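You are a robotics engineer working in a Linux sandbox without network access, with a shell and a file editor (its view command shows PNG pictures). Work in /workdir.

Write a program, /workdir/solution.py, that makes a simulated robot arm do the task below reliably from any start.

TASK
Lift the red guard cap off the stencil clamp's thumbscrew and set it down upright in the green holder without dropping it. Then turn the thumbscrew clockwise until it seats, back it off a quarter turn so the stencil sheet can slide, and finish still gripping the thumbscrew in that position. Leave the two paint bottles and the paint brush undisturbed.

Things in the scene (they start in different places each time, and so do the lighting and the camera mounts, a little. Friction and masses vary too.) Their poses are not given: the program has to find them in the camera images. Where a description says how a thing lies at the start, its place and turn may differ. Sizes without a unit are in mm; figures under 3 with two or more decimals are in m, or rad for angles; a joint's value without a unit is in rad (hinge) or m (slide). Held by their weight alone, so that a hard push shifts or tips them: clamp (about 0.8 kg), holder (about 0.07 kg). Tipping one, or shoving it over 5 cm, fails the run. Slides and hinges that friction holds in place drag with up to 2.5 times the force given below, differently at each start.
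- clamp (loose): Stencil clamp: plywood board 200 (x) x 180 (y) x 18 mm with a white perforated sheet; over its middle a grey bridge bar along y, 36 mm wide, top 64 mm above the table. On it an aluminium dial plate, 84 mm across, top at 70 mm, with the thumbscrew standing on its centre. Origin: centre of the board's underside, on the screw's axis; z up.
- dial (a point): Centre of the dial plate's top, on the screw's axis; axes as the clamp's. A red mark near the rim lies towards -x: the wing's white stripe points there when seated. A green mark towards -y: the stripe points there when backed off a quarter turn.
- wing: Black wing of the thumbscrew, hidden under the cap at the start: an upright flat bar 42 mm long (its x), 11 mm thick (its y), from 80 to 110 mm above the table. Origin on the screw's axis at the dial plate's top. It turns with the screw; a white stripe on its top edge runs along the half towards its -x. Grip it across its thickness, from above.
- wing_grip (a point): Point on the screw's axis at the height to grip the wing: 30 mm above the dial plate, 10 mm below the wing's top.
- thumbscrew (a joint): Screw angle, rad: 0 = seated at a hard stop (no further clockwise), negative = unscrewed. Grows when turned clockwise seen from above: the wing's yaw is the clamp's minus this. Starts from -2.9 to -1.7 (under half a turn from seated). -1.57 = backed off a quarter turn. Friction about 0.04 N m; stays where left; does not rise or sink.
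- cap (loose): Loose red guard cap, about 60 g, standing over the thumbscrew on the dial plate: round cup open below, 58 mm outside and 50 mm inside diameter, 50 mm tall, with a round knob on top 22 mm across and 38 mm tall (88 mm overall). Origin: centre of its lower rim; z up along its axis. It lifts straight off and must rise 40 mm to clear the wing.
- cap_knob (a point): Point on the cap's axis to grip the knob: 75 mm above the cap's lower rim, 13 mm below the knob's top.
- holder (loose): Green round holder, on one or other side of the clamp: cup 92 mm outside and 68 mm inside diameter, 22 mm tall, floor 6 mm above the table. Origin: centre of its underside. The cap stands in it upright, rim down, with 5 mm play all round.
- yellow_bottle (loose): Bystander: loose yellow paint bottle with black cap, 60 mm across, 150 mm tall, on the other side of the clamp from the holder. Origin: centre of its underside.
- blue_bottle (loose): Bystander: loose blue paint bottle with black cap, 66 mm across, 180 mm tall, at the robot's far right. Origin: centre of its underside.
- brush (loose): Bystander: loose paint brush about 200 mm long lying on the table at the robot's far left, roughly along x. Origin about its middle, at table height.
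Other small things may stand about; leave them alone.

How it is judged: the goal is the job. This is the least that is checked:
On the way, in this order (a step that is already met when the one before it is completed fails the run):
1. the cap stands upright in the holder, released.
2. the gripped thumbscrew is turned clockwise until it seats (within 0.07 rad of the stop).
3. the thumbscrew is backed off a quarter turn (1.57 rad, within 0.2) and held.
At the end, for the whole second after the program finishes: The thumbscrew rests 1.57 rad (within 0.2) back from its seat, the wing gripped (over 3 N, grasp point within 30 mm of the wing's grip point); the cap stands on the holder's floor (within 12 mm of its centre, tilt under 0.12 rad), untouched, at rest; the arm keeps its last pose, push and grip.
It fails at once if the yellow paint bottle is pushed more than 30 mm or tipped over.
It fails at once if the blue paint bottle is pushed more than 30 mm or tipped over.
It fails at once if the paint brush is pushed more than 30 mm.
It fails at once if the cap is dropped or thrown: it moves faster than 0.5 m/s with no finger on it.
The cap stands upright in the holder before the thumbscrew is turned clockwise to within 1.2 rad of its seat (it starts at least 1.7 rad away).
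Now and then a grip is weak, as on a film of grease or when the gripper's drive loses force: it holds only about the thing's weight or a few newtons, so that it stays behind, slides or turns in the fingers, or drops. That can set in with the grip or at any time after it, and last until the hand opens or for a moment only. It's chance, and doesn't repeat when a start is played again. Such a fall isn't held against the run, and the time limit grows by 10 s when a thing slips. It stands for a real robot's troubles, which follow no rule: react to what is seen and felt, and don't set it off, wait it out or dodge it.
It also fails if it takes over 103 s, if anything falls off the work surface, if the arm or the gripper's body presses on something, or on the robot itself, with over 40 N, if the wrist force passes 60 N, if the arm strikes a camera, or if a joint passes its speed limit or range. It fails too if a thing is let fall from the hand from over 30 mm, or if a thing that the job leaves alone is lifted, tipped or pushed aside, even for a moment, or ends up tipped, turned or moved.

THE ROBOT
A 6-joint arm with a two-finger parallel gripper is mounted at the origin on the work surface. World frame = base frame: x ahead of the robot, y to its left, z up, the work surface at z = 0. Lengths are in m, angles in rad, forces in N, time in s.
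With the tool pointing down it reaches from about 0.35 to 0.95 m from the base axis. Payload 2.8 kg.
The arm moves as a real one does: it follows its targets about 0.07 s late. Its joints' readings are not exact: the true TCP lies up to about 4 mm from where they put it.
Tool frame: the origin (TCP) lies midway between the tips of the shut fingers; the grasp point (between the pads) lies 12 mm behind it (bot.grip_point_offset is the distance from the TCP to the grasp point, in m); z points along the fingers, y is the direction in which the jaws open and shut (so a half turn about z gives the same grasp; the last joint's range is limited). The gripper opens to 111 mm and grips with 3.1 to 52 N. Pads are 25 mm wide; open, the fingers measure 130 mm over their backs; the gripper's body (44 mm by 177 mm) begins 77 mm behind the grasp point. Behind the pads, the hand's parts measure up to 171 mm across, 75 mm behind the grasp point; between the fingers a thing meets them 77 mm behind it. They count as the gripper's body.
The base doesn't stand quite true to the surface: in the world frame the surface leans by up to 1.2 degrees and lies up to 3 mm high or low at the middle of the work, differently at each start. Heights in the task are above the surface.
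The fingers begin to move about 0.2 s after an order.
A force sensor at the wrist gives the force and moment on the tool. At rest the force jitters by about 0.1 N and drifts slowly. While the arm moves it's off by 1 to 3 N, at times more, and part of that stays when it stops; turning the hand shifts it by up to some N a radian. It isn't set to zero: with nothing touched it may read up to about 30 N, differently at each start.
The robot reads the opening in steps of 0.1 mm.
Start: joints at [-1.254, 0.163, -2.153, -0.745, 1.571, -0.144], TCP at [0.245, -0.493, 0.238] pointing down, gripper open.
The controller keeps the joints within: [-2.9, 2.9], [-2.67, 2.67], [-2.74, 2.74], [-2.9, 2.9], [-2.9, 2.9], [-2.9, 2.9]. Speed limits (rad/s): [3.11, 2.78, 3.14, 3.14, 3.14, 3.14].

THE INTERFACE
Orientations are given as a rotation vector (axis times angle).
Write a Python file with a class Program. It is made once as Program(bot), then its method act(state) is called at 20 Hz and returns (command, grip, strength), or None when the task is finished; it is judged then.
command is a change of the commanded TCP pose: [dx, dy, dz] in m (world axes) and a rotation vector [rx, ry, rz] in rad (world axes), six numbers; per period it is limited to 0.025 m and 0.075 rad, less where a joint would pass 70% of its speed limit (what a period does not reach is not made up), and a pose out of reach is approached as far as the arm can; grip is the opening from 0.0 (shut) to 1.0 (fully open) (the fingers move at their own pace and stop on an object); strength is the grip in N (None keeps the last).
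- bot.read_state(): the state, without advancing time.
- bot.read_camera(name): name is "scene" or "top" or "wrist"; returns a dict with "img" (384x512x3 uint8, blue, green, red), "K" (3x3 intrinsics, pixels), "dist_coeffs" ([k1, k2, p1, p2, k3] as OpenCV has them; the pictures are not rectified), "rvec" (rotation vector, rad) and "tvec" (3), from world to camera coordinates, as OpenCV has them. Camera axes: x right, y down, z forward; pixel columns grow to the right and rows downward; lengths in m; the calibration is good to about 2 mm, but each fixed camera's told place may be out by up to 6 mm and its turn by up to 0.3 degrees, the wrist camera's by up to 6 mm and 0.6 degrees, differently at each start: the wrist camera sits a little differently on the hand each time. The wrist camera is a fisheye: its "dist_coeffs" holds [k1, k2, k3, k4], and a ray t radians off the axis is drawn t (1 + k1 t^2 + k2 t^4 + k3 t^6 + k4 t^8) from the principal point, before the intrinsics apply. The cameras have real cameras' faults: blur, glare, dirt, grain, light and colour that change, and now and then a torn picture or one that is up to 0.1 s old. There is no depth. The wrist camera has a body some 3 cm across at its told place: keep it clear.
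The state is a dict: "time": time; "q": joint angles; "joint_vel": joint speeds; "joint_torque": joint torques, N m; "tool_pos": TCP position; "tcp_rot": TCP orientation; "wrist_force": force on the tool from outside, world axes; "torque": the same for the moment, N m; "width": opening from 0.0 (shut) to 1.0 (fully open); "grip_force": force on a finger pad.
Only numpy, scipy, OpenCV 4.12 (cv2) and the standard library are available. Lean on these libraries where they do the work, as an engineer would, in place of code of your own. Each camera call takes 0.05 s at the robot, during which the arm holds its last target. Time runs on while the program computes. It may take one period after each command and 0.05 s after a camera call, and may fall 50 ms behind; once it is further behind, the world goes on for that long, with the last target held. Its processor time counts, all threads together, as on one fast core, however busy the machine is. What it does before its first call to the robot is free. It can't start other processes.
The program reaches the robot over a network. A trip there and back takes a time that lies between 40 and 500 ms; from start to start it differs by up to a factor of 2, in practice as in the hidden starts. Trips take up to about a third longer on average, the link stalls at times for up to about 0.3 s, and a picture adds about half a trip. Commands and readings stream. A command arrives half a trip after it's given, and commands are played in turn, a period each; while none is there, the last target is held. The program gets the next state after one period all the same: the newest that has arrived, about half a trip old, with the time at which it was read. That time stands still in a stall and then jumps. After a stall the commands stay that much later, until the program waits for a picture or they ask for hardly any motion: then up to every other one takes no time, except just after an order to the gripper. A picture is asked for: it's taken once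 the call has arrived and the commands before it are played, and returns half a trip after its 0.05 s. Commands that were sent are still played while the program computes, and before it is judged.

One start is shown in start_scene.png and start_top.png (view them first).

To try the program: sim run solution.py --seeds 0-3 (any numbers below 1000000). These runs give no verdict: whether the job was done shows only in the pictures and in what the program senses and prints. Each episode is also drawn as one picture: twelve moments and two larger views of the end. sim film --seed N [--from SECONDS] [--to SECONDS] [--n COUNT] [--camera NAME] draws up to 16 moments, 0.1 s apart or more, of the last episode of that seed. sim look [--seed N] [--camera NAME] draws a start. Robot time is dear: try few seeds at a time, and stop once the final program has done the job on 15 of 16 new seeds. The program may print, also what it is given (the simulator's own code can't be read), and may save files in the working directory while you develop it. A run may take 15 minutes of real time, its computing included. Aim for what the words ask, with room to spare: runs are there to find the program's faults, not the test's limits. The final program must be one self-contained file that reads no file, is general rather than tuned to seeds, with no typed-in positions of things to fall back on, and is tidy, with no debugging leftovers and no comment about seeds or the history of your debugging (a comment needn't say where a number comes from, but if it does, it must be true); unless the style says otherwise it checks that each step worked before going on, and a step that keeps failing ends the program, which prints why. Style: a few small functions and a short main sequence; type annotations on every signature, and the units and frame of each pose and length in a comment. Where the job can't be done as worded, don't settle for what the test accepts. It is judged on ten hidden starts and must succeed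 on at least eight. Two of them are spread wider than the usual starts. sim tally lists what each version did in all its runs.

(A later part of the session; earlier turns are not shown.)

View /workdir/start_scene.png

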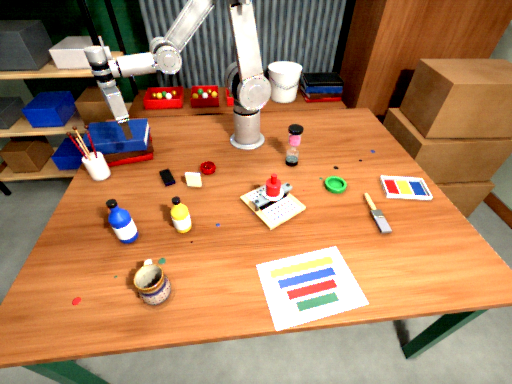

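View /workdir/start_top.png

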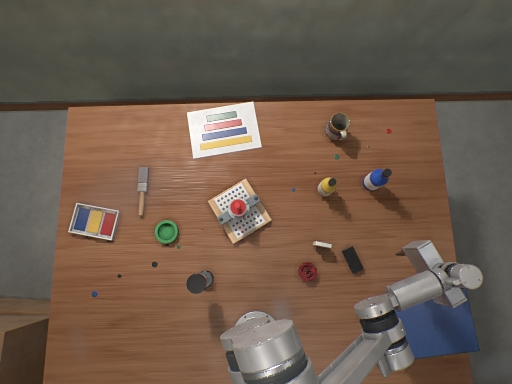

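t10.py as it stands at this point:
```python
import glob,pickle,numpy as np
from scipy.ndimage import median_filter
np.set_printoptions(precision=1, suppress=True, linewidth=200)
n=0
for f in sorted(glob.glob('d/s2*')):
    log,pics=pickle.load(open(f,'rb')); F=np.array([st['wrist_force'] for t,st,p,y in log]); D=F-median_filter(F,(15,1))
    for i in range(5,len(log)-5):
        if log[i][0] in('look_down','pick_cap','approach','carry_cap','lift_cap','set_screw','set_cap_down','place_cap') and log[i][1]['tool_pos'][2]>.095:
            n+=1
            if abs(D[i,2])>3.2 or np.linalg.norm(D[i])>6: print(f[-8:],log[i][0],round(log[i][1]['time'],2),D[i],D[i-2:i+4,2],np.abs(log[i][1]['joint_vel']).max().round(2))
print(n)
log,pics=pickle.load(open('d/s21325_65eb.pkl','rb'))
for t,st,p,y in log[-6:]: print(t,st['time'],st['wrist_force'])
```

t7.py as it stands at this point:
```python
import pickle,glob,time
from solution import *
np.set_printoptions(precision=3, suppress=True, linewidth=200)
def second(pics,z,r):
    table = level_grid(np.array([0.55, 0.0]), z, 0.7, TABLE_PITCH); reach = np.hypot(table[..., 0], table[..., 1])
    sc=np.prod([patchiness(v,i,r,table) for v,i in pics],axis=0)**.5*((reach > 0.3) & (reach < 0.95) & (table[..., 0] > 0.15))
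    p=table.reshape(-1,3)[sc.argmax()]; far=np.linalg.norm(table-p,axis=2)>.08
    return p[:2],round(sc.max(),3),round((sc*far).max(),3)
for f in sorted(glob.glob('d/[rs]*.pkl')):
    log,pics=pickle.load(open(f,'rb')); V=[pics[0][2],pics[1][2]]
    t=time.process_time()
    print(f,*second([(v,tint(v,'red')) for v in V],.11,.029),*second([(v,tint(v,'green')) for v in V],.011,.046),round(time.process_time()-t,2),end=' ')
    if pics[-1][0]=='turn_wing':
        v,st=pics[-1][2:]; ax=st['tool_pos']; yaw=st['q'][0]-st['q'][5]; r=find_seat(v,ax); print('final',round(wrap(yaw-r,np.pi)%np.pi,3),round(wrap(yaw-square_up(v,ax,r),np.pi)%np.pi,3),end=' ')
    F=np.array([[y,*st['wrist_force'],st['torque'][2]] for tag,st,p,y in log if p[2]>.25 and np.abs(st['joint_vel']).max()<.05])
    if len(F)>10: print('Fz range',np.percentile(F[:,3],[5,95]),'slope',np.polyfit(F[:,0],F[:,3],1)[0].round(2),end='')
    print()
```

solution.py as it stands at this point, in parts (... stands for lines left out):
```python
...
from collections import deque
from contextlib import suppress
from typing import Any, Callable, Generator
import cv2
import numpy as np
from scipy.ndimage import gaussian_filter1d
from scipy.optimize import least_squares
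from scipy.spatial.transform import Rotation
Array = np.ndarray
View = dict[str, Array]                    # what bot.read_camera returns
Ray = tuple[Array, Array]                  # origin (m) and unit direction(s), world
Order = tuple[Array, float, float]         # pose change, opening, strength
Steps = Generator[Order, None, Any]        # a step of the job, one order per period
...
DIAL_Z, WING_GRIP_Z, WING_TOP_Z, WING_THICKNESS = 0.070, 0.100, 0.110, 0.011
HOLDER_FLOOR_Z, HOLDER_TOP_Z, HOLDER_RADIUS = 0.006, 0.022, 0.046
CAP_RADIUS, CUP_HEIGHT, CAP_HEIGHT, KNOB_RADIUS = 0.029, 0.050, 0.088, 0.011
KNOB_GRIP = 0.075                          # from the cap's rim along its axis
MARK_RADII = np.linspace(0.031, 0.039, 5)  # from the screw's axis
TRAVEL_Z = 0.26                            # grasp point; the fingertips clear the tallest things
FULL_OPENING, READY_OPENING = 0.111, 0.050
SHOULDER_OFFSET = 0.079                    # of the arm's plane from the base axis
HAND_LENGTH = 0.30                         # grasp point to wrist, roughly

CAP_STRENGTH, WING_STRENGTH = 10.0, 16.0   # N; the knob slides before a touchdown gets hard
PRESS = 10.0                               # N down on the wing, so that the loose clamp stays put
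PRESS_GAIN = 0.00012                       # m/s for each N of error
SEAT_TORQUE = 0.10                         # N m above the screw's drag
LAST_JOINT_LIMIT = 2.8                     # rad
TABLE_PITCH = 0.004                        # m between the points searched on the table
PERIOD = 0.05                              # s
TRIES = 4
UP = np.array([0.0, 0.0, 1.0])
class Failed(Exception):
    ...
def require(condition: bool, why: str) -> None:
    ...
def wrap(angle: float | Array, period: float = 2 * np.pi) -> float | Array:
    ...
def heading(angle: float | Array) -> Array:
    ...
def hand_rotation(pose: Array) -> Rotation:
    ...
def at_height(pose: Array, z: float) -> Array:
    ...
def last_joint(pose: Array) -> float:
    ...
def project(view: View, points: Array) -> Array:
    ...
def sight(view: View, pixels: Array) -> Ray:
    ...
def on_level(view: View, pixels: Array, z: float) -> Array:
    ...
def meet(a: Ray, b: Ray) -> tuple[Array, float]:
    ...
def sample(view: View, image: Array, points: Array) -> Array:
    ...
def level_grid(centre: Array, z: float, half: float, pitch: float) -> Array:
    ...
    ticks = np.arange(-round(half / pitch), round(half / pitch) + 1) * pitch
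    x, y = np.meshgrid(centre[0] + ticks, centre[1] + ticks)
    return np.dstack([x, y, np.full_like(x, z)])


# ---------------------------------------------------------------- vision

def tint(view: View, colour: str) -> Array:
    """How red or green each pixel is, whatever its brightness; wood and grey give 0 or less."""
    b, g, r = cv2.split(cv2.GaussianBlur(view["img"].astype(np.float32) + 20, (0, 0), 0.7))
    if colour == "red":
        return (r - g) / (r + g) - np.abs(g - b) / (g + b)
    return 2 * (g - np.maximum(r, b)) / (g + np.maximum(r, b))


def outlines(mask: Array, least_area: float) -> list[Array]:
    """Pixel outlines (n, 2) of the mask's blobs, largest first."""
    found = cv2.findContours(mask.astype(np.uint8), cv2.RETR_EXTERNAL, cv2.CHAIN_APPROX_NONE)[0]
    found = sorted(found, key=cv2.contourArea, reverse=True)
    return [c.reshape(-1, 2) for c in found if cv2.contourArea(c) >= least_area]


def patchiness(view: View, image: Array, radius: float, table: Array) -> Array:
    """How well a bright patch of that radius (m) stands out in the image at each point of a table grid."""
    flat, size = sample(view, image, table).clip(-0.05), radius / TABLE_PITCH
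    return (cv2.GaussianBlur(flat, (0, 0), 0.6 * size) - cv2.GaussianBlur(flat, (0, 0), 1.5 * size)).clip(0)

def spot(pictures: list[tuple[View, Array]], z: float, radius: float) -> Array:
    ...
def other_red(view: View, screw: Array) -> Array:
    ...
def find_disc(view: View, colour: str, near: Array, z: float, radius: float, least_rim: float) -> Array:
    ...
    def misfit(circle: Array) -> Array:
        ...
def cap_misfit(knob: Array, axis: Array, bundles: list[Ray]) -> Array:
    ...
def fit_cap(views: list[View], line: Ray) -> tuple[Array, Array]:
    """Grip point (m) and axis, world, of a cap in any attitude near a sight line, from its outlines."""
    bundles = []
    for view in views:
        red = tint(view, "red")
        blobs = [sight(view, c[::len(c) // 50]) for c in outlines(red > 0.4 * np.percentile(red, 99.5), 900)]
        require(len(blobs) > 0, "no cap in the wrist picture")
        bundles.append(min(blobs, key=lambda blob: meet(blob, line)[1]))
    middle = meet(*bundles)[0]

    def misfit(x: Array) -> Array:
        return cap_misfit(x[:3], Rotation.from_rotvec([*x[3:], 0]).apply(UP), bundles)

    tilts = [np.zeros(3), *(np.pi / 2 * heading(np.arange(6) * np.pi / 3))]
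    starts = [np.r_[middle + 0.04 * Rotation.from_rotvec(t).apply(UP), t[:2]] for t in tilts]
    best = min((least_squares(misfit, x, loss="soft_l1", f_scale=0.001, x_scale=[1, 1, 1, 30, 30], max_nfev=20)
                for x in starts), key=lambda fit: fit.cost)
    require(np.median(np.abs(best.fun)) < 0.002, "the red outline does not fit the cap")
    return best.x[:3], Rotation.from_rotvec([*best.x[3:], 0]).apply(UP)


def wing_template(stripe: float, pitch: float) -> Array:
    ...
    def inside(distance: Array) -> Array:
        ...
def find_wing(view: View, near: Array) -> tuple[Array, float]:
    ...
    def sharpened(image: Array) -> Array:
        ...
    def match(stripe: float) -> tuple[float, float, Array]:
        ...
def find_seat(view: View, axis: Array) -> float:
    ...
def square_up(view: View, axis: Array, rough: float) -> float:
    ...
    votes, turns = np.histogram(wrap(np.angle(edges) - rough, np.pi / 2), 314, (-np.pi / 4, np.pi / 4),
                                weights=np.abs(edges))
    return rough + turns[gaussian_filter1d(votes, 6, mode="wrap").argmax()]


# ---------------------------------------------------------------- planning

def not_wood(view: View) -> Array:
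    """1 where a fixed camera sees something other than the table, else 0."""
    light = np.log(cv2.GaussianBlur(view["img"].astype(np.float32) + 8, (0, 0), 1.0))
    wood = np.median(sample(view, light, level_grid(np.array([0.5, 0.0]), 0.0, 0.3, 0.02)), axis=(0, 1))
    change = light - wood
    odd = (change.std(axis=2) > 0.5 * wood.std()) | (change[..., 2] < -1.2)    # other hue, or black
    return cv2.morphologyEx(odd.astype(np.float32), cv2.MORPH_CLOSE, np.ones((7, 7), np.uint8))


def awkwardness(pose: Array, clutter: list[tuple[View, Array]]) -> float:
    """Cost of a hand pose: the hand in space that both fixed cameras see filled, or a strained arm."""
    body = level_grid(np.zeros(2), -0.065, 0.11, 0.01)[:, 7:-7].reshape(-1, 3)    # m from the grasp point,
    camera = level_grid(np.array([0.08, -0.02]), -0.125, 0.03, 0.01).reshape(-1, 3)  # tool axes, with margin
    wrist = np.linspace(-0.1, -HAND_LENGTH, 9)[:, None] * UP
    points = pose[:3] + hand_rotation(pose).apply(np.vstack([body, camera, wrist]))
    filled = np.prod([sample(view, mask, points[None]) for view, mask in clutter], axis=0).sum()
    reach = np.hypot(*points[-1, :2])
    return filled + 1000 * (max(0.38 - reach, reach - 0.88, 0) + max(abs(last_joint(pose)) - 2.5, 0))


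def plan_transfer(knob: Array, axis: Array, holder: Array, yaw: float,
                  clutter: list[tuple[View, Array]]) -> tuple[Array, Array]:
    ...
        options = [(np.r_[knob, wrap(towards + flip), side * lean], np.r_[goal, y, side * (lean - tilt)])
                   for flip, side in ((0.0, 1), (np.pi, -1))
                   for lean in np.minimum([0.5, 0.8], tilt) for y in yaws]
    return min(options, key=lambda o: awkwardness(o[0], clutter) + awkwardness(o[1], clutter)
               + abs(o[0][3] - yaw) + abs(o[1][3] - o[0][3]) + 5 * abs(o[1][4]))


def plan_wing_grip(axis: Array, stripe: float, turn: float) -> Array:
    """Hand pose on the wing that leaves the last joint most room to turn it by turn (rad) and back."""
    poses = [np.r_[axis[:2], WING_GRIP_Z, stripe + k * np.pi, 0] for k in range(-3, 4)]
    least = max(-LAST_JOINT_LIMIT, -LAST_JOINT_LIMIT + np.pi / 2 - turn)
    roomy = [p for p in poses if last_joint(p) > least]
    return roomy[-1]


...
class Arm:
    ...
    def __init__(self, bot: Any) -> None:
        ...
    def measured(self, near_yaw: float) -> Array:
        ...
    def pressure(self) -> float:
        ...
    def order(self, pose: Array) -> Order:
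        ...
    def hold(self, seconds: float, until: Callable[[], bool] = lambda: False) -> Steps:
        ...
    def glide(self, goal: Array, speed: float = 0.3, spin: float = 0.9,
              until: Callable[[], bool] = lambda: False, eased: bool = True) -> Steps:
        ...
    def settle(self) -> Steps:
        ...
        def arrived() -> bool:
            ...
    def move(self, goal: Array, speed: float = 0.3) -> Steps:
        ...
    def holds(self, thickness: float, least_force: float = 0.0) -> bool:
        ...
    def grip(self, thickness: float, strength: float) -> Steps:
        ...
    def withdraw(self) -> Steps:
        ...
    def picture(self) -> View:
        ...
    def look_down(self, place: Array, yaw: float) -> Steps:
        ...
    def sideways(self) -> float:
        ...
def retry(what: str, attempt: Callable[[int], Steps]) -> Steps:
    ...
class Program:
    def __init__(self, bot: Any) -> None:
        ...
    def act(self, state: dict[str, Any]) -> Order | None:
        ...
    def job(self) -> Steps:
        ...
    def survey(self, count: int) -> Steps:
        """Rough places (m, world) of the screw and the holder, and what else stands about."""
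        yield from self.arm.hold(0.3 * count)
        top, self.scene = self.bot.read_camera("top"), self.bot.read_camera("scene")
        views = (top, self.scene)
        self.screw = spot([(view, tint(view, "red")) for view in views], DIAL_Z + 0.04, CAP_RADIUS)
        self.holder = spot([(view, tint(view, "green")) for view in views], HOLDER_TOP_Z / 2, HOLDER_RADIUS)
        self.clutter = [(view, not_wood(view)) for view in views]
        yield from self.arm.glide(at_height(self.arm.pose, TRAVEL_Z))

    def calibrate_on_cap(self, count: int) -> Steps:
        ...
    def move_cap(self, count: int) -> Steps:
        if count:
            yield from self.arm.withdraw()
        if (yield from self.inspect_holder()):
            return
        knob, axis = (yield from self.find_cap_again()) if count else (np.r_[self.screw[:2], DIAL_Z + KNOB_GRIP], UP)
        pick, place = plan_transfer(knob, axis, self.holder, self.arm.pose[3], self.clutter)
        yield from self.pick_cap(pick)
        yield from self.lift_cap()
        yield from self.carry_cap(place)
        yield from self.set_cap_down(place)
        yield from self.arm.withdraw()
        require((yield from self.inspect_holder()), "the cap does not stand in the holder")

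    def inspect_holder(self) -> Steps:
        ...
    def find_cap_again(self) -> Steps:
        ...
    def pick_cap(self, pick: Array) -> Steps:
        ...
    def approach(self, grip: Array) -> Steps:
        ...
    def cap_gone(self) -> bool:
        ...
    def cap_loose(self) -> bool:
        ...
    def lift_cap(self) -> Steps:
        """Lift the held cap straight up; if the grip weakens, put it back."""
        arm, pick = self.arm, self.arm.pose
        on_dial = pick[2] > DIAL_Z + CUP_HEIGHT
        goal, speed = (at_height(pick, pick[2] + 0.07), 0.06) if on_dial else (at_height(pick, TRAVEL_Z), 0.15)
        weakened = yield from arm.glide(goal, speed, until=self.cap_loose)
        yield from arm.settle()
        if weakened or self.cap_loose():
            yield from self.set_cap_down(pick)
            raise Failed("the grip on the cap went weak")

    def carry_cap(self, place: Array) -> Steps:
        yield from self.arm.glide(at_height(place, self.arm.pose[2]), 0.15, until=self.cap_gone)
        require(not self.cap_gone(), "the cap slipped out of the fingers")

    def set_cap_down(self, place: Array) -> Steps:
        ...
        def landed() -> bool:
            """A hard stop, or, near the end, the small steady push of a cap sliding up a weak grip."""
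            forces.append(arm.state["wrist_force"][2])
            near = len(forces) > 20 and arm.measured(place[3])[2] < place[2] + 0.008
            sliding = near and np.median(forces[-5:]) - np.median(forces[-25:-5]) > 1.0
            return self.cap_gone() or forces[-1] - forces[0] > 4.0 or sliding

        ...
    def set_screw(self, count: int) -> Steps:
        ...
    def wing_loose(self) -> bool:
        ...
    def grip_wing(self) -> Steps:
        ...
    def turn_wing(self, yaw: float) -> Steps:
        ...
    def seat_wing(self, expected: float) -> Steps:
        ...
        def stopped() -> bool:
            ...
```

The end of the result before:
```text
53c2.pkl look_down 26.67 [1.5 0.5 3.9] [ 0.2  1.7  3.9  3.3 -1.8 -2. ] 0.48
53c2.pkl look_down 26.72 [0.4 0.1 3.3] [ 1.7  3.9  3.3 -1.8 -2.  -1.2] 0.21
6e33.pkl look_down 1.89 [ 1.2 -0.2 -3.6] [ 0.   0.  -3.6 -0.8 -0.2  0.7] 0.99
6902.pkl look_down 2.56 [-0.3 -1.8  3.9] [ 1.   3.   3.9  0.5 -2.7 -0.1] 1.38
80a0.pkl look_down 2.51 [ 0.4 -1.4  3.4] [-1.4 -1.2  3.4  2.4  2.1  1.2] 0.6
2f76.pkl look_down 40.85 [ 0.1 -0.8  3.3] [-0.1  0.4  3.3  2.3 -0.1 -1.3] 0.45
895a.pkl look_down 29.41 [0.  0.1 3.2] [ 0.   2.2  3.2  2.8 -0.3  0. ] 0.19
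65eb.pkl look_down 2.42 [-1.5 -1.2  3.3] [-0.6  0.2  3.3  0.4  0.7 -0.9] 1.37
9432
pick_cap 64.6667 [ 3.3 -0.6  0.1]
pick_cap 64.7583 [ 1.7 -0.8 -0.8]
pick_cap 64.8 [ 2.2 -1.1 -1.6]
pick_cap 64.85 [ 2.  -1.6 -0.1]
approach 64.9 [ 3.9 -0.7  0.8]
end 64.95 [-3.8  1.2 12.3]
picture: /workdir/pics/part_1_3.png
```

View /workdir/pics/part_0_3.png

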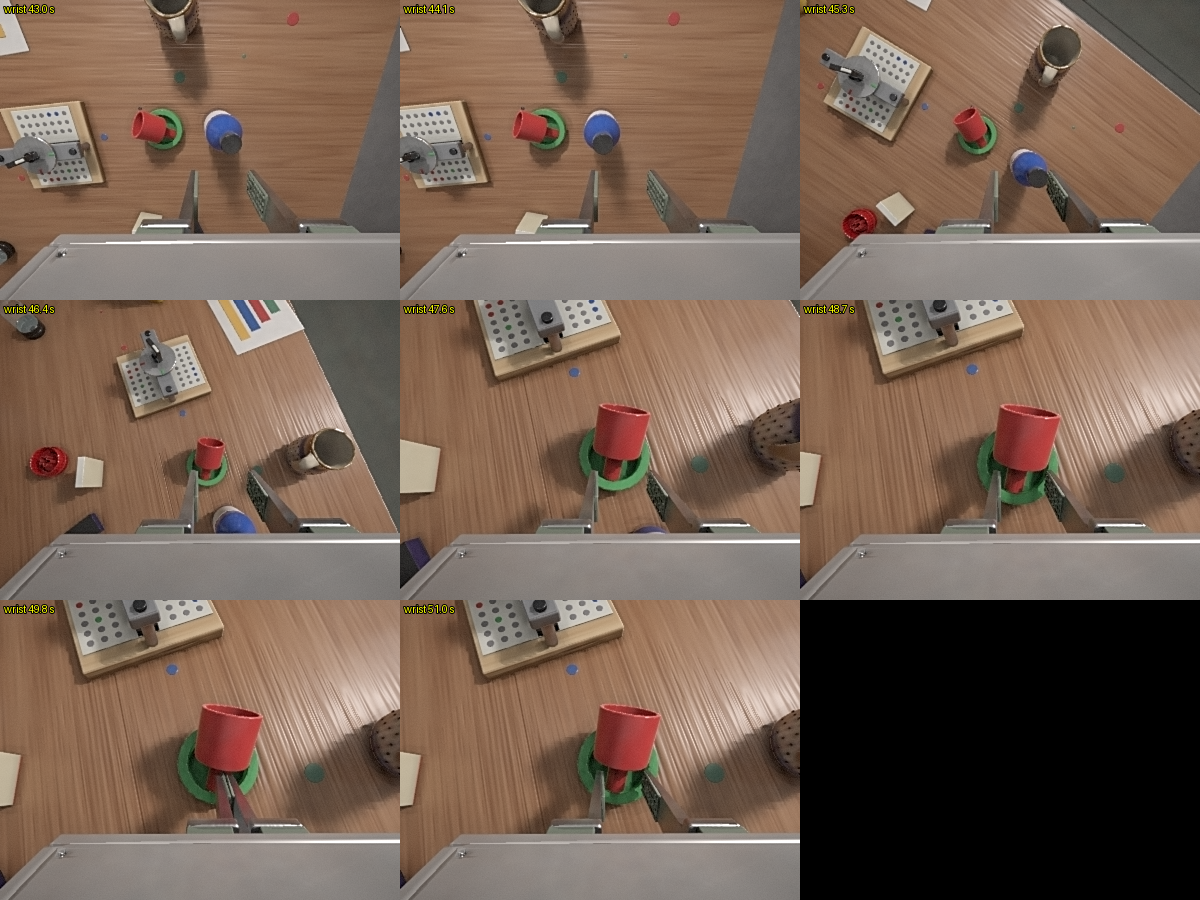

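```bash
cd /workdir; python3 - <<'E'
s=open('solution.py').read()
a=s.index('def awkwardness'); b=s.index('def plan_wing_grip')
s=s[:a]+'''def crowding(pose: Array, clutter: Clutter) -> float:
    """How many points of the hand at that pose lie in space that both fixed cameras see filled."""
    points = pose[:3] + hand_rotation(pose).apply(HAND_POINTS)
    return np.prod([sample(view, mask, points[None]) for view, mask in clutter], axis=0).sum()


def within_reach(pose: Array) -> bool:
    wrist = pose[:3] - hand_rotation(pose).apply(HAND_LENGTH * UP)
    return (pose[4] == 0 or 0.36 < np.hypot(*wrist[:2]) < 0.9) and abs(last_joint(pose)) < 2.5


def plan_transfer(knob: Array, axis: Array, holder: Array, yaw: float, clutter: Clutter) -> tuple[Array, Array]:
    """Hand poses that pick the cap by its knob (m, world) and stand it in the holder; yaw is the hand's now."""
    goal = np.r_[holder[:2], HOLDER_FLOOR_Z + KNOB_GRIP]
    yaws = np.arange(-12, 13) * np.pi / 12
    tilt, towards = np.arccos(axis[2]), np.arctan2(axis[1], axis[0])
    require(tilt < 1.95, "the cap lies knob down")
    if tilt < 0.2:
        options = [(np.r_[knob, y, 0], np.r_[goal, y, 0]) for y in yaws]
    else:    # share the cap's tilt between the two poses, camera side down or up
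        picks = [np.r_[knob, wrap(towards + flip), side * min(lean, tilt)]
                 for flip, side in ((0.0, 1), (np.pi, -1)) for lean in (0.5, 0.8)]
        options = [(pick, np.r_[goal, y, pick[4] - np.copysign(tilt, pick[4])])
                   for pick in picks if crowding(pick, clutter) < CROWDING_LIMIT for y in yaws]
    options = [pair for pair in options if all(map(within_reach, pair))]
    require(len(options) > 0, "the hand cannot get at the cap safely")
    return min(options, key=lambda o: crowding(o[0], clutter) + crowding(o[1], clutter)
               + abs(o[0][3] - yaw) + abs(o[1][3] - o[0][3]) + 10 * abs(o[1][4]))


'''+s[b:]
s=s.replace('''CAP_STRENGTH, WING''','''# The hand's body and its camera with a margin; m from the grasp point, tool axes.
HAND_POINTS = np.vstack([np.mgrid[-0.04:0.041:0.01, -0.11:0.111:0.01, -0.125:-0.06:0.03].reshape(3, -1).T,
                         np.mgrid[0.05:0.111:0.01, -0.05:0.011:0.01, -0.155:-0.12:0.03].reshape(3, -1).T])
CROWDING_LIMIT = 30                        # of these points

CAP_STRENGTH, WING''',1)
s=s.replace('''Order = ''','''Clutter = list[tuple[View, Array]]         # fixed cameras' views with their not_wood masks
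Order = ''',1)
s=s.replace('''    tilts = [np.zeros(3), *(np.pi / 2 * heading(np.arange(6) * np.pi / 3))]
''','''    tilts = [np.zeros(3), *(1.4 * heading(np.arange(6) * np.pi / 3)), *(2.3 * heading(np.arange(4) * np.pi / 2))]
''')
s=s.replace('''        yield from self.arm.glide(at_height(place, self.arm.pose[2]), 0.15, until=self.cap_gone)
''','''        """Carry the cap over the holder; from the dial on a slope, so that a slip has less far to fall."""
        z = TRAVEL_Z if self.arm.pose[2] > TRAVEL_Z - 0.01 else place[2] + 0.045
        yield from self.arm.glide(at_height(place, z), 0.15, until=self.cap_gone)
''')
s=s.replace("pick[2] + 0.07), 0.06)","pick[2] + 0.08), 0.065)")
s=s.replace("forces[-1] - forces[0] > 4.0","min(forces[-2:]) - forces[0] > 4.5")
open('solution.py','w').write(s)
E
cat > t11.py <<'E'
import pickle,glob,time
from solution import *
np.set_printoptions(precision=3, suppress=True, linewidth=200)
log,pics=pickle.load(open('d/s21325_65eb.pkl','rb')); V=[pics[0][2],pics[1][2]]; cl=[(v,not_wood(v)) for v in V]
print('bump pose',crowding(np.r_[0.5792,-0.3353,0.0431,1.3076,-0.5],cl))
W=[p[2] for p in pics if p[1]=='wrist']; sc=[p[2] for p in pics if p[1]=='scene'][1]
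t=time.process_time(); print(fit_cap(W[7:9],sight(sc,project(sc,np.r_[.58,-.3,.04]))),time.process_time()-t)
rows=[]
for f in sorted(glob.glob('d/s2*.pkl')):
    log,pics=pickle.load(open(f,'rb')); V=[pics[0][2],pics[1][2]]; cl=[(v,not_wood(v)) for v in V]
    cap=spot([(v,tint(v,'red')) for v in V],.11,.029); hol=spot([(v,tint(v,'green')) for v in V],.011,.046)
    mid=cap+(hol-cap)*.65; mid[2]=.029
    print(f[-8:],hol[:2],[round(crowding(np.r_[hol[:2],.081,y,0],cl)) for y in np.arange(-6,7)*np.pi/12],plan_transfer(np.r_[cap[:2],.145],UP,hol,1.57,cl)[0][3].round(2),[round(crowding(np.r_[mid,y,-.5],cl)) for y in np.arange(8)*np.pi/4])
    im=[np.where(m[...,None]>0,v['img'],v['img']//4)[60:330,60:450] for v,m in cl]; rows.append(np.hstack(im))
rows=rows[:12]
cv2.imwrite('m.png',np.vstack([np.hstack(rows[i:i+2]) for i in range(0,12,2)]))
E
python3 t11.py
```

View /workdir/m.png

```text
bump pose 61.883667
(array([ 0.574, -0.322,  0.016]), array([-0.34 , -0.672, -0.658])) 0.484350944
53c2.pkl [0.406 0.18 ] [60, 61, 63, 66, 71, 70, 66, 58, 51, 49, 45, 47, 52] -1.05 [40, 23, 1, 0, 11, 42, 28, 51]
6e33.pkl [ 0.582 -0.3  ] [1, 1, 1, 1, 1, 12, 20, 31, 38, 29, 26, 27, 28] -0.52 [27, 14, 27, 32, 36, 65, 8, 53]
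07ae.pkl [0.602 0.348] [0, 7, 26, 45, 58, 54, 46, 50, 52, 53, 43, 25, 13] 0.0 [4, 37, 2, 25, 24, 22, 19, 24]
6902.pkl [ 0.466 -0.212] [85, 76, 75, 75, 79, 84, 93, 97, 100, 99, 102, 97, 95] -0.79 [38, 25, 40, 61, 68, 3, 31, 37]
709d.pkl [ 0.614 -0.348] [155, 127, 105, 115, 139, 144, 149, 153, 163, 174, 173, 152, 127] -0.79 [27, 38, 33, 26, 52, 63, 2, 57]
80a0.pkl [ 0.51  -0.352] [31, 22, 16, 17, 19, 25, 31, 43, 45, 46, 46, 46, 42] -0.26 [11, 20, 7, 16, 12, 5, 1, 11]
b5b3.pkl [ 0.386 -0.364] [0, 0, 0, 0, 0, 1, 6, 10, 9, 12, 17, 29, 42] -0.52 [1, 14, 11, 13, 15, 2, 2, 3]
2f76.pkl [0.462 0.368] [80, 75, 87, 110, 124, 136, 123, 96, 68, 47, 45, 68, 89] 0.79 [52, 63, 41, 22, 19, 27, 35, 32]
def6.pkl [0.51 0.3 ] [11, 14, 16, 15, 16, 9, 4, 3, 1, 2, 3, 6, 10] 0.52 [0, 4, 0, 0, 6, 7, 4, 8]
82d3.pkl [ 0.63 -0.32] [0, 0, 0, 0, 0, 3, 2, 3, 2, 3, 3, 0, 2] 1.31 [0, 18, 8, 15, 21, 7, 0, 32]
895a.pkl [ 0.51  -0.352] [31, 22, 16, 17, 19, 25, 31, 43, 45, 46, 46, 46, 42] -0.26 [11, 20, 7, 16, 12, 5, 1, 11]
a546.pkl [ 0.614 -0.348] [155, 127, 105, 115, 139, 144, 149, 153, 163, 174, 173, 152, 127] -0.79 [27, 38, 33, 26, 52, 63, 2, 57]
bb5c.pkl [0.602 0.348] [0, 7, 26, 45, 58, 54, 46, 50, 52, 53, 43, 25, 13] 0.0 [4, 37, 2, 25, 24, 22, 19, 24]
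65eb.pkl [ 0.582 -0.3  ] [1, 1, 1, 1, 1, 12, 20, 31, 38, 29, 26, 27, 28] -0.52 [27, 14, 27, 32, 36, 65, 8, 53]
5150.pkl [0.406 0.18 ] [60, 61, 63, 66, 71, 70, 66, 58, 51, 49, 45, 47, 52] -1.05 [40, 23, 1, 0, 11, 42, 28, 51]
```

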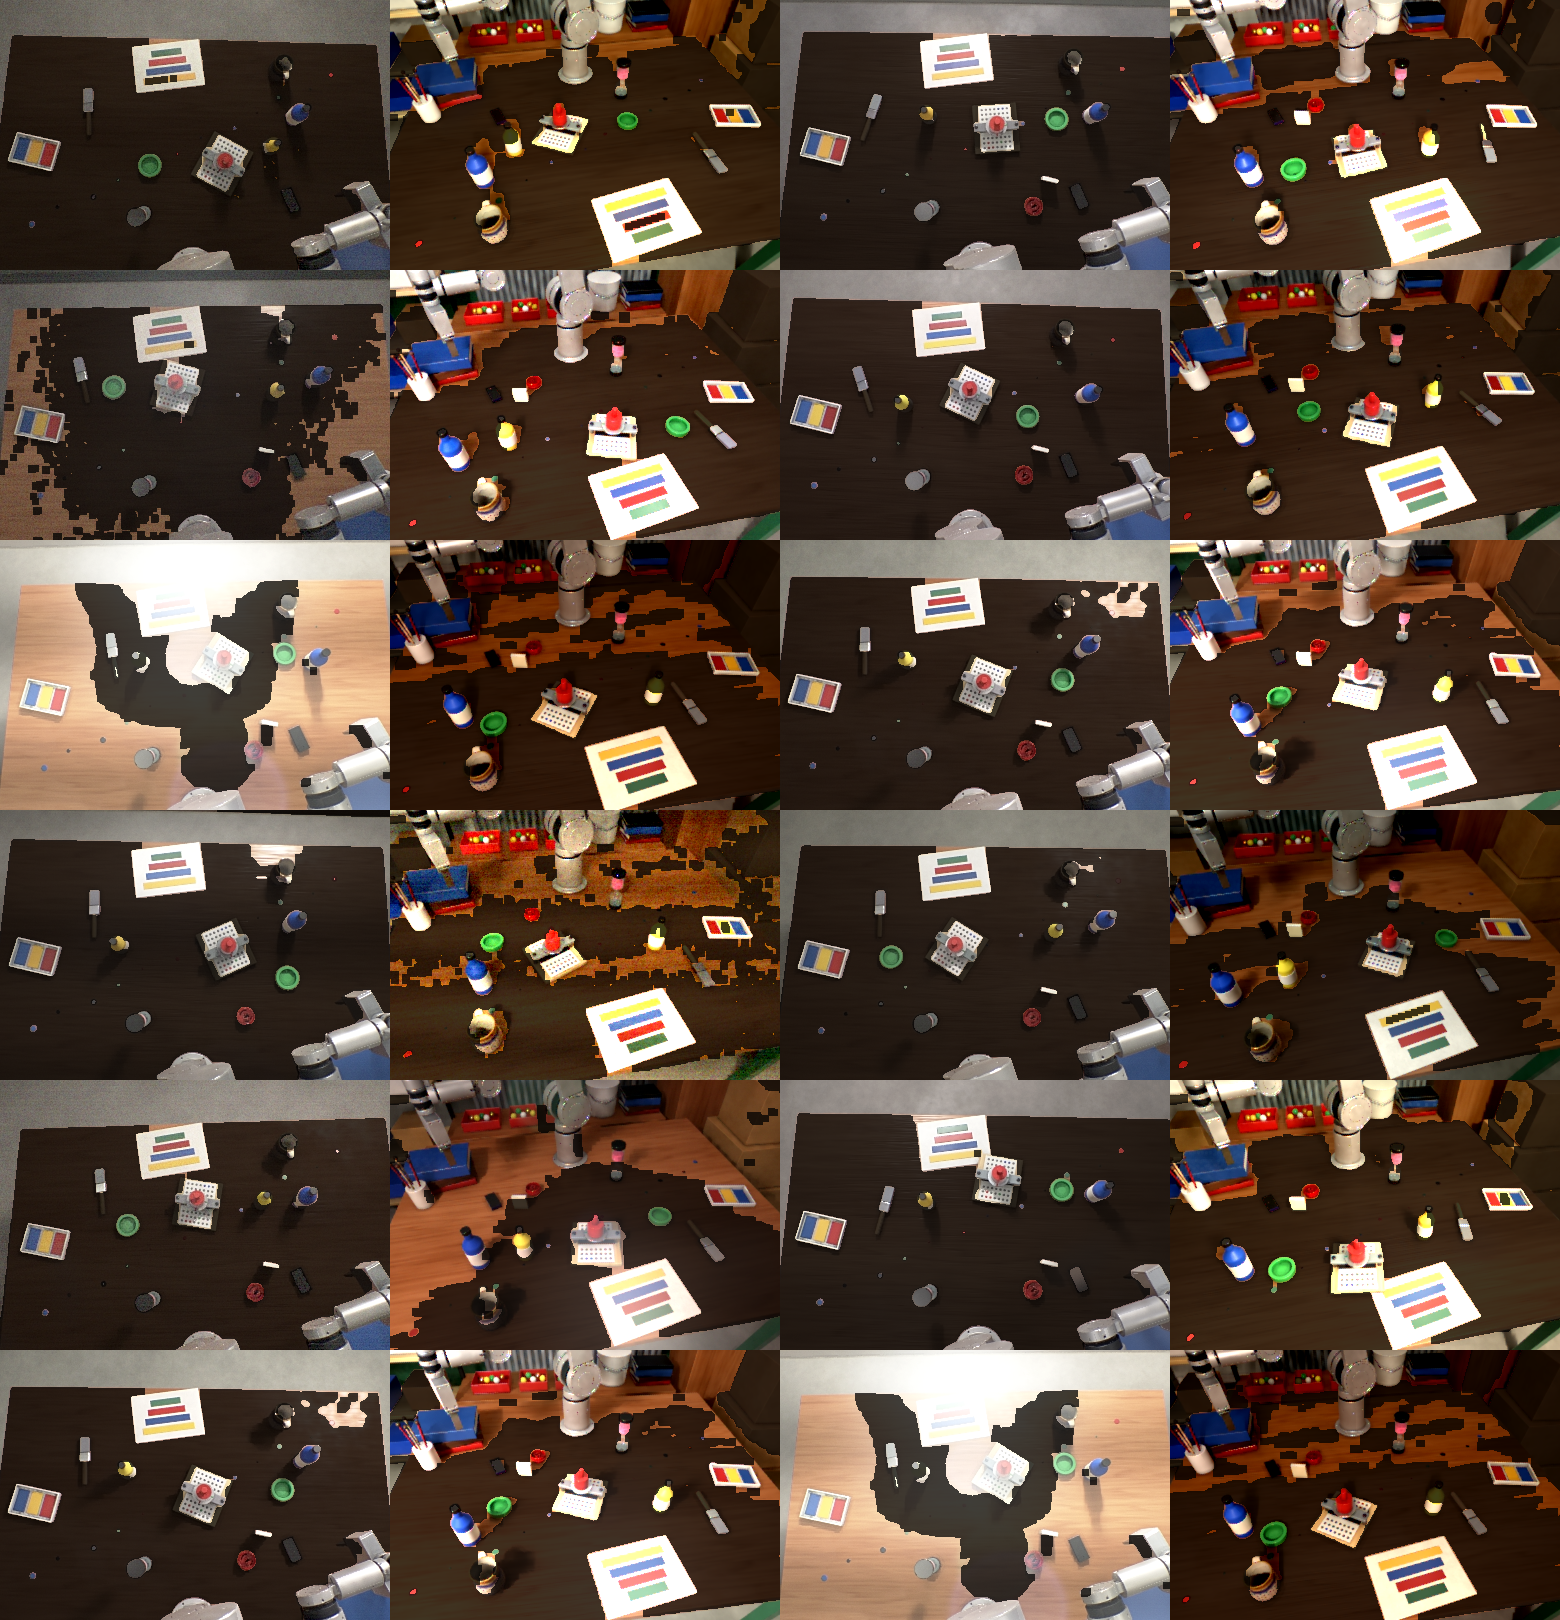

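```bash
cd /workdir; python3 - <<'E'
s=open('solution.py').read()
a=s.index('def not_wood'); b=s.index('def within_reach')
s=s[:a]+'''def clearance(pose: Array, posts: Array) -> float:
    """Gap (m) between the hand at that pose and the table or posts, rows of [x, y, radius, height] (m, world)."""
    points = pose[:3] + hand_rotation(pose).apply(HAND_POINTS)
    beside = np.linalg.norm(points[:, None, :2] - posts[:, :2], axis=2) - posts[:, 2]
    return min(np.maximum(beside, points[:, 2:] - posts[:, 3]).min(), points[:, 2].min())


'''+s[b:]
a=s.index('def plan_transfer'); b=s.index('def plan_wing_grip')
s=s[:a]+'''def plan_transfer(knob: Array, axis: Array, holder: Array, posts: Array) -> tuple[Array, Array]:
    """Hand poses that pick the cap by its knob (m, world) and stand it in the holder, clear of the posts."""
    goal = np.r_[holder[:2], HOLDER_FLOOR_Z + KNOB_GRIP]
    yaws = np.arange(-12, 13) * np.pi / 12
    tilt, towards = np.arccos(axis[2]), np.arctan2(axis[1], axis[0])
    require(tilt < 1.95, "the cap lies knob down")
    if tilt < 0.2:
        options = [(np.r_[knob, y, 0], np.r_[goal, y, 0]) for y in yaws]
    else:    # share the cap's tilt between the two poses, camera side down or up
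        options = [(np.r_[knob, wrap(towards + flip), side * lean], np.r_[goal, y, side * (lean - tilt)])
                   for flip, side in ((0.0, 1), (np.pi, -1))
                   for lean in np.minimum([0.3, 0.55, 0.8], tilt) for y in yaws]
    costed = []
    for pick, place in options:
        gap = min(clearance(pick, posts), clearance(place, posts))
        if gap > 0.005 and within_reach(pick) and within_reach(place):
            twist = abs(last_joint(place)) + abs(place[3] - pick[3]) + 5 * abs(place[4])
            costed.append((twist + 200 * max(0.05 - gap, 0), pick, place))
    require(len(costed) > 0, "the hand cannot get at the cap safely")
    return min(costed, key=lambda option: option[0])[1:]


'''+s[b:]
a=s.index("# The hand's body"); b=s.index('CAP_STRENGTH, WING')
s=s[:a]+'''# Points filling the hand's body, its camera and the wrist; m from the grasp point, tool axes.
HAND_POINTS = np.vstack([box.reshape(3, -1).T for box in (
    np.mgrid[-0.022:0.022:3j, -0.089:0.089:11j, -0.15:-0.075:4j],
    np.mgrid[0.06:0.105:3j, -0.045:0.0:3j, -0.175:-0.13:3j],
    np.mgrid[-0.04:0.04:3j, -0.04:0.04:3j, -HAND_LENGTH:-0.17:6j])])

'''+s[b:]
s=s.replace('''Clutter = list[tuple[View, Array]]         # fixed cameras' views with their not_wood masks
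''','')
a=s.index('def tint'); b=s.index('def outlines')
s=s[:a]+'''def tint(view: View, colour: str) -> Array:
    """How much of that colour each pixel has, whatever its brightness; wood and grey give about 0 or less."""
    b, g, r = cv2.split(cv2.GaussianBlur(view["img"].astype(np.float32) + 20, (0, 0), 0.7))

    def excess(more: Array, less: Array) -> Array:
        return (more - less) / (more + less)

    if colour == "red":
        return excess(r, g) - np.abs(excess(g, b))
    if colour == "yellow":
        return excess(g, b) - 2 * np.abs(excess(r, g))
    return 2 * (excess(g, np.maximum(r, b)) if colour == "green" else excess(b, np.maximum(r, g)))


'''+s[b:]
a=s.index('        views = (top, self.scene)'); b=s.index('        yield from self.arm.glide(at_height(self.arm.pose, TRAVEL_Z))')
s=s[:a]+'''        self.screw, self.holder, blue, yellow = (
            spot([(view, tint(view, colour)) for view in (top, self.scene)], z, radius)
            for colour, z, radius in (("red", 0.11, CAP_RADIUS), ("green", 0.011, HOLDER_RADIUS),
                                      ("blue", 0.11, 0.033), ("yellow", 0.09, 0.030)))
        self.posts = np.array([[*blue[:2], 0.033, 0.18], [*yellow[:2], 0.030, 0.15],
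                               [*self.screw[:2], 0.11, DIAL_Z], [*self.screw[:2], 0.025, WING_TOP_Z]])
'''+s[b:]
s=s.replace("of the screw and the holder, and what else stands about.","of the screw and the holder; the bottles and the clamp as posts to avoid.")
s=s.replace("plan_transfer(knob, axis, self.holder, self.arm.pose[3], self.clutter)","plan_transfer(knob, axis, self.holder, self.posts)")
open('solution.py','w').write(s)
E
cat > t11.py <<'E'
import pickle,glob,time
from solution import *
exec(open('t7.py').read().split('for f in')[0])
rows=[];seen=set()
for f in sorted(glob.glob('d/[rs]*.pkl')):
    log,pics=pickle.load(open(f,'rb')); V=[pics[0][2],pics[1][2]]
    k=tuple(V[0]['tvec'])
    if k in seen: continue
    seen.add(k)
    cap=spot([(v,tint(v,'red')) for v in V],.11,.029); hol=spot([(v,tint(v,'green')) for v in V],.011,.046)
    b=second([(v,tint(v,'blue')) for v in V],.11,.033); y=second([(v,tint(v,'yellow')) for v in V],.09,.03)
    posts=np.array([[*b[0],.033,.18],[*y[0],.03,.15],[*cap[:2],.11,.07]])
    t=time.process_time(); pk,pl=plan_transfer(np.r_[cap[:2],.145],UP,hol,posts)
    print(f[-8:],hol[:2],*b,*y,pk[3].round(2),round(clearance(pl,posts),3),round(time.process_time()-t,3))
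    im=V[0]['img'].copy()
    for p in project(V[0],pl[:3]+hand_rotation(pl).apply(HAND_POINTS[:159])): cv2.circle(im,p.astype(int).tolist(),0,(255,255,0))
    for p in project(V[0],np.array([[*b[0],.11],[*y[0],.09]])): cv2.circle(im,p.astype(int).tolist(),10,(255,0,255))
    rows.append(im[90:320,100:440])
    if '166' in f: print('bump',clearance(np.r_[0.5792,-0.3353,0.0431,1.3076,-0.5],posts))
cv2.imwrite('m.png',np.vstack([np.hstack(rows[i:i+4]) for i in range(0,12,4)]))
E
python3 t11.py
```

View /workdir/m.png

```text
0166.pkl [ 0.582 -0.3  ] [ 0.594 -0.432] 0.316 0.028 [0.582 0.208] 0.112 0.036 -0.79 0.047 0.003
bump -0.022019009433624344
0167.pkl [0.406 0.18 ] [ 0.614 -0.396] 0.309 0.037 [ 0.486 -0.296] 0.158 0.053 0.26 0.087 0.003
0288.pkl [0.538 0.2  ] [ 0.622 -0.368] 0.299 0.034 [ 0.534 -0.224] 0.133 0.043 0.26 0.086 0.003
0316.pkl [ 0.494 -0.308] [ 0.55  -0.404] 0.297 0.021 [0.554 0.24 ] 0.127 0.054 -0.79 0.031 0.002
07ae.pkl [0.602 0.348] [ 0.626 -0.46 ] 0.282 0.018 [ 0.574 -0.296] 0.107 0.042 0.52 0.086 0.003
6902.pkl [ 0.466 -0.212] [ 0.558 -0.432] 0.328 0.034 [0.502 0.276] 0.17 0.062 -0.52 0.086 0.003
709d.pkl [ 0.614 -0.348] [ 0.578 -0.444] 0.277 0.025 [0.582 0.236] 0.12 0.022 1.05 0.046 0.002
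80a0.pkl [ 0.51  -0.352] [ 0.634 -0.428] 0.311 0.013 [0.578 0.264] 0.143 0.026 0.26 0.047 0.003
b5b3.pkl [ 0.386 -0.364] [ 0.598 -0.372] 0.298 0.039 [0.494 0.292] 0.129 0.041 -0.79 0.078 0.003
2f76.pkl [0.462 0.368] [ 0.61  -0.464] 0.348 0.012 [ 0.566 -0.28 ] 0.166 0.046 0.52 0.086 0.003
def6.pkl [0.51 0.3 ] [ 0.59 -0.4 ] 0.3 0.015 [ 0.59  -0.244] 0.132 0.03 0.52 0.097 0.003
82d3.pkl [ 0.63 -0.32] [ 0.614 -0.444] 0.263 0.024 [0.562 0.212] 0.128 0.054 1.05 0.061 0.003
```

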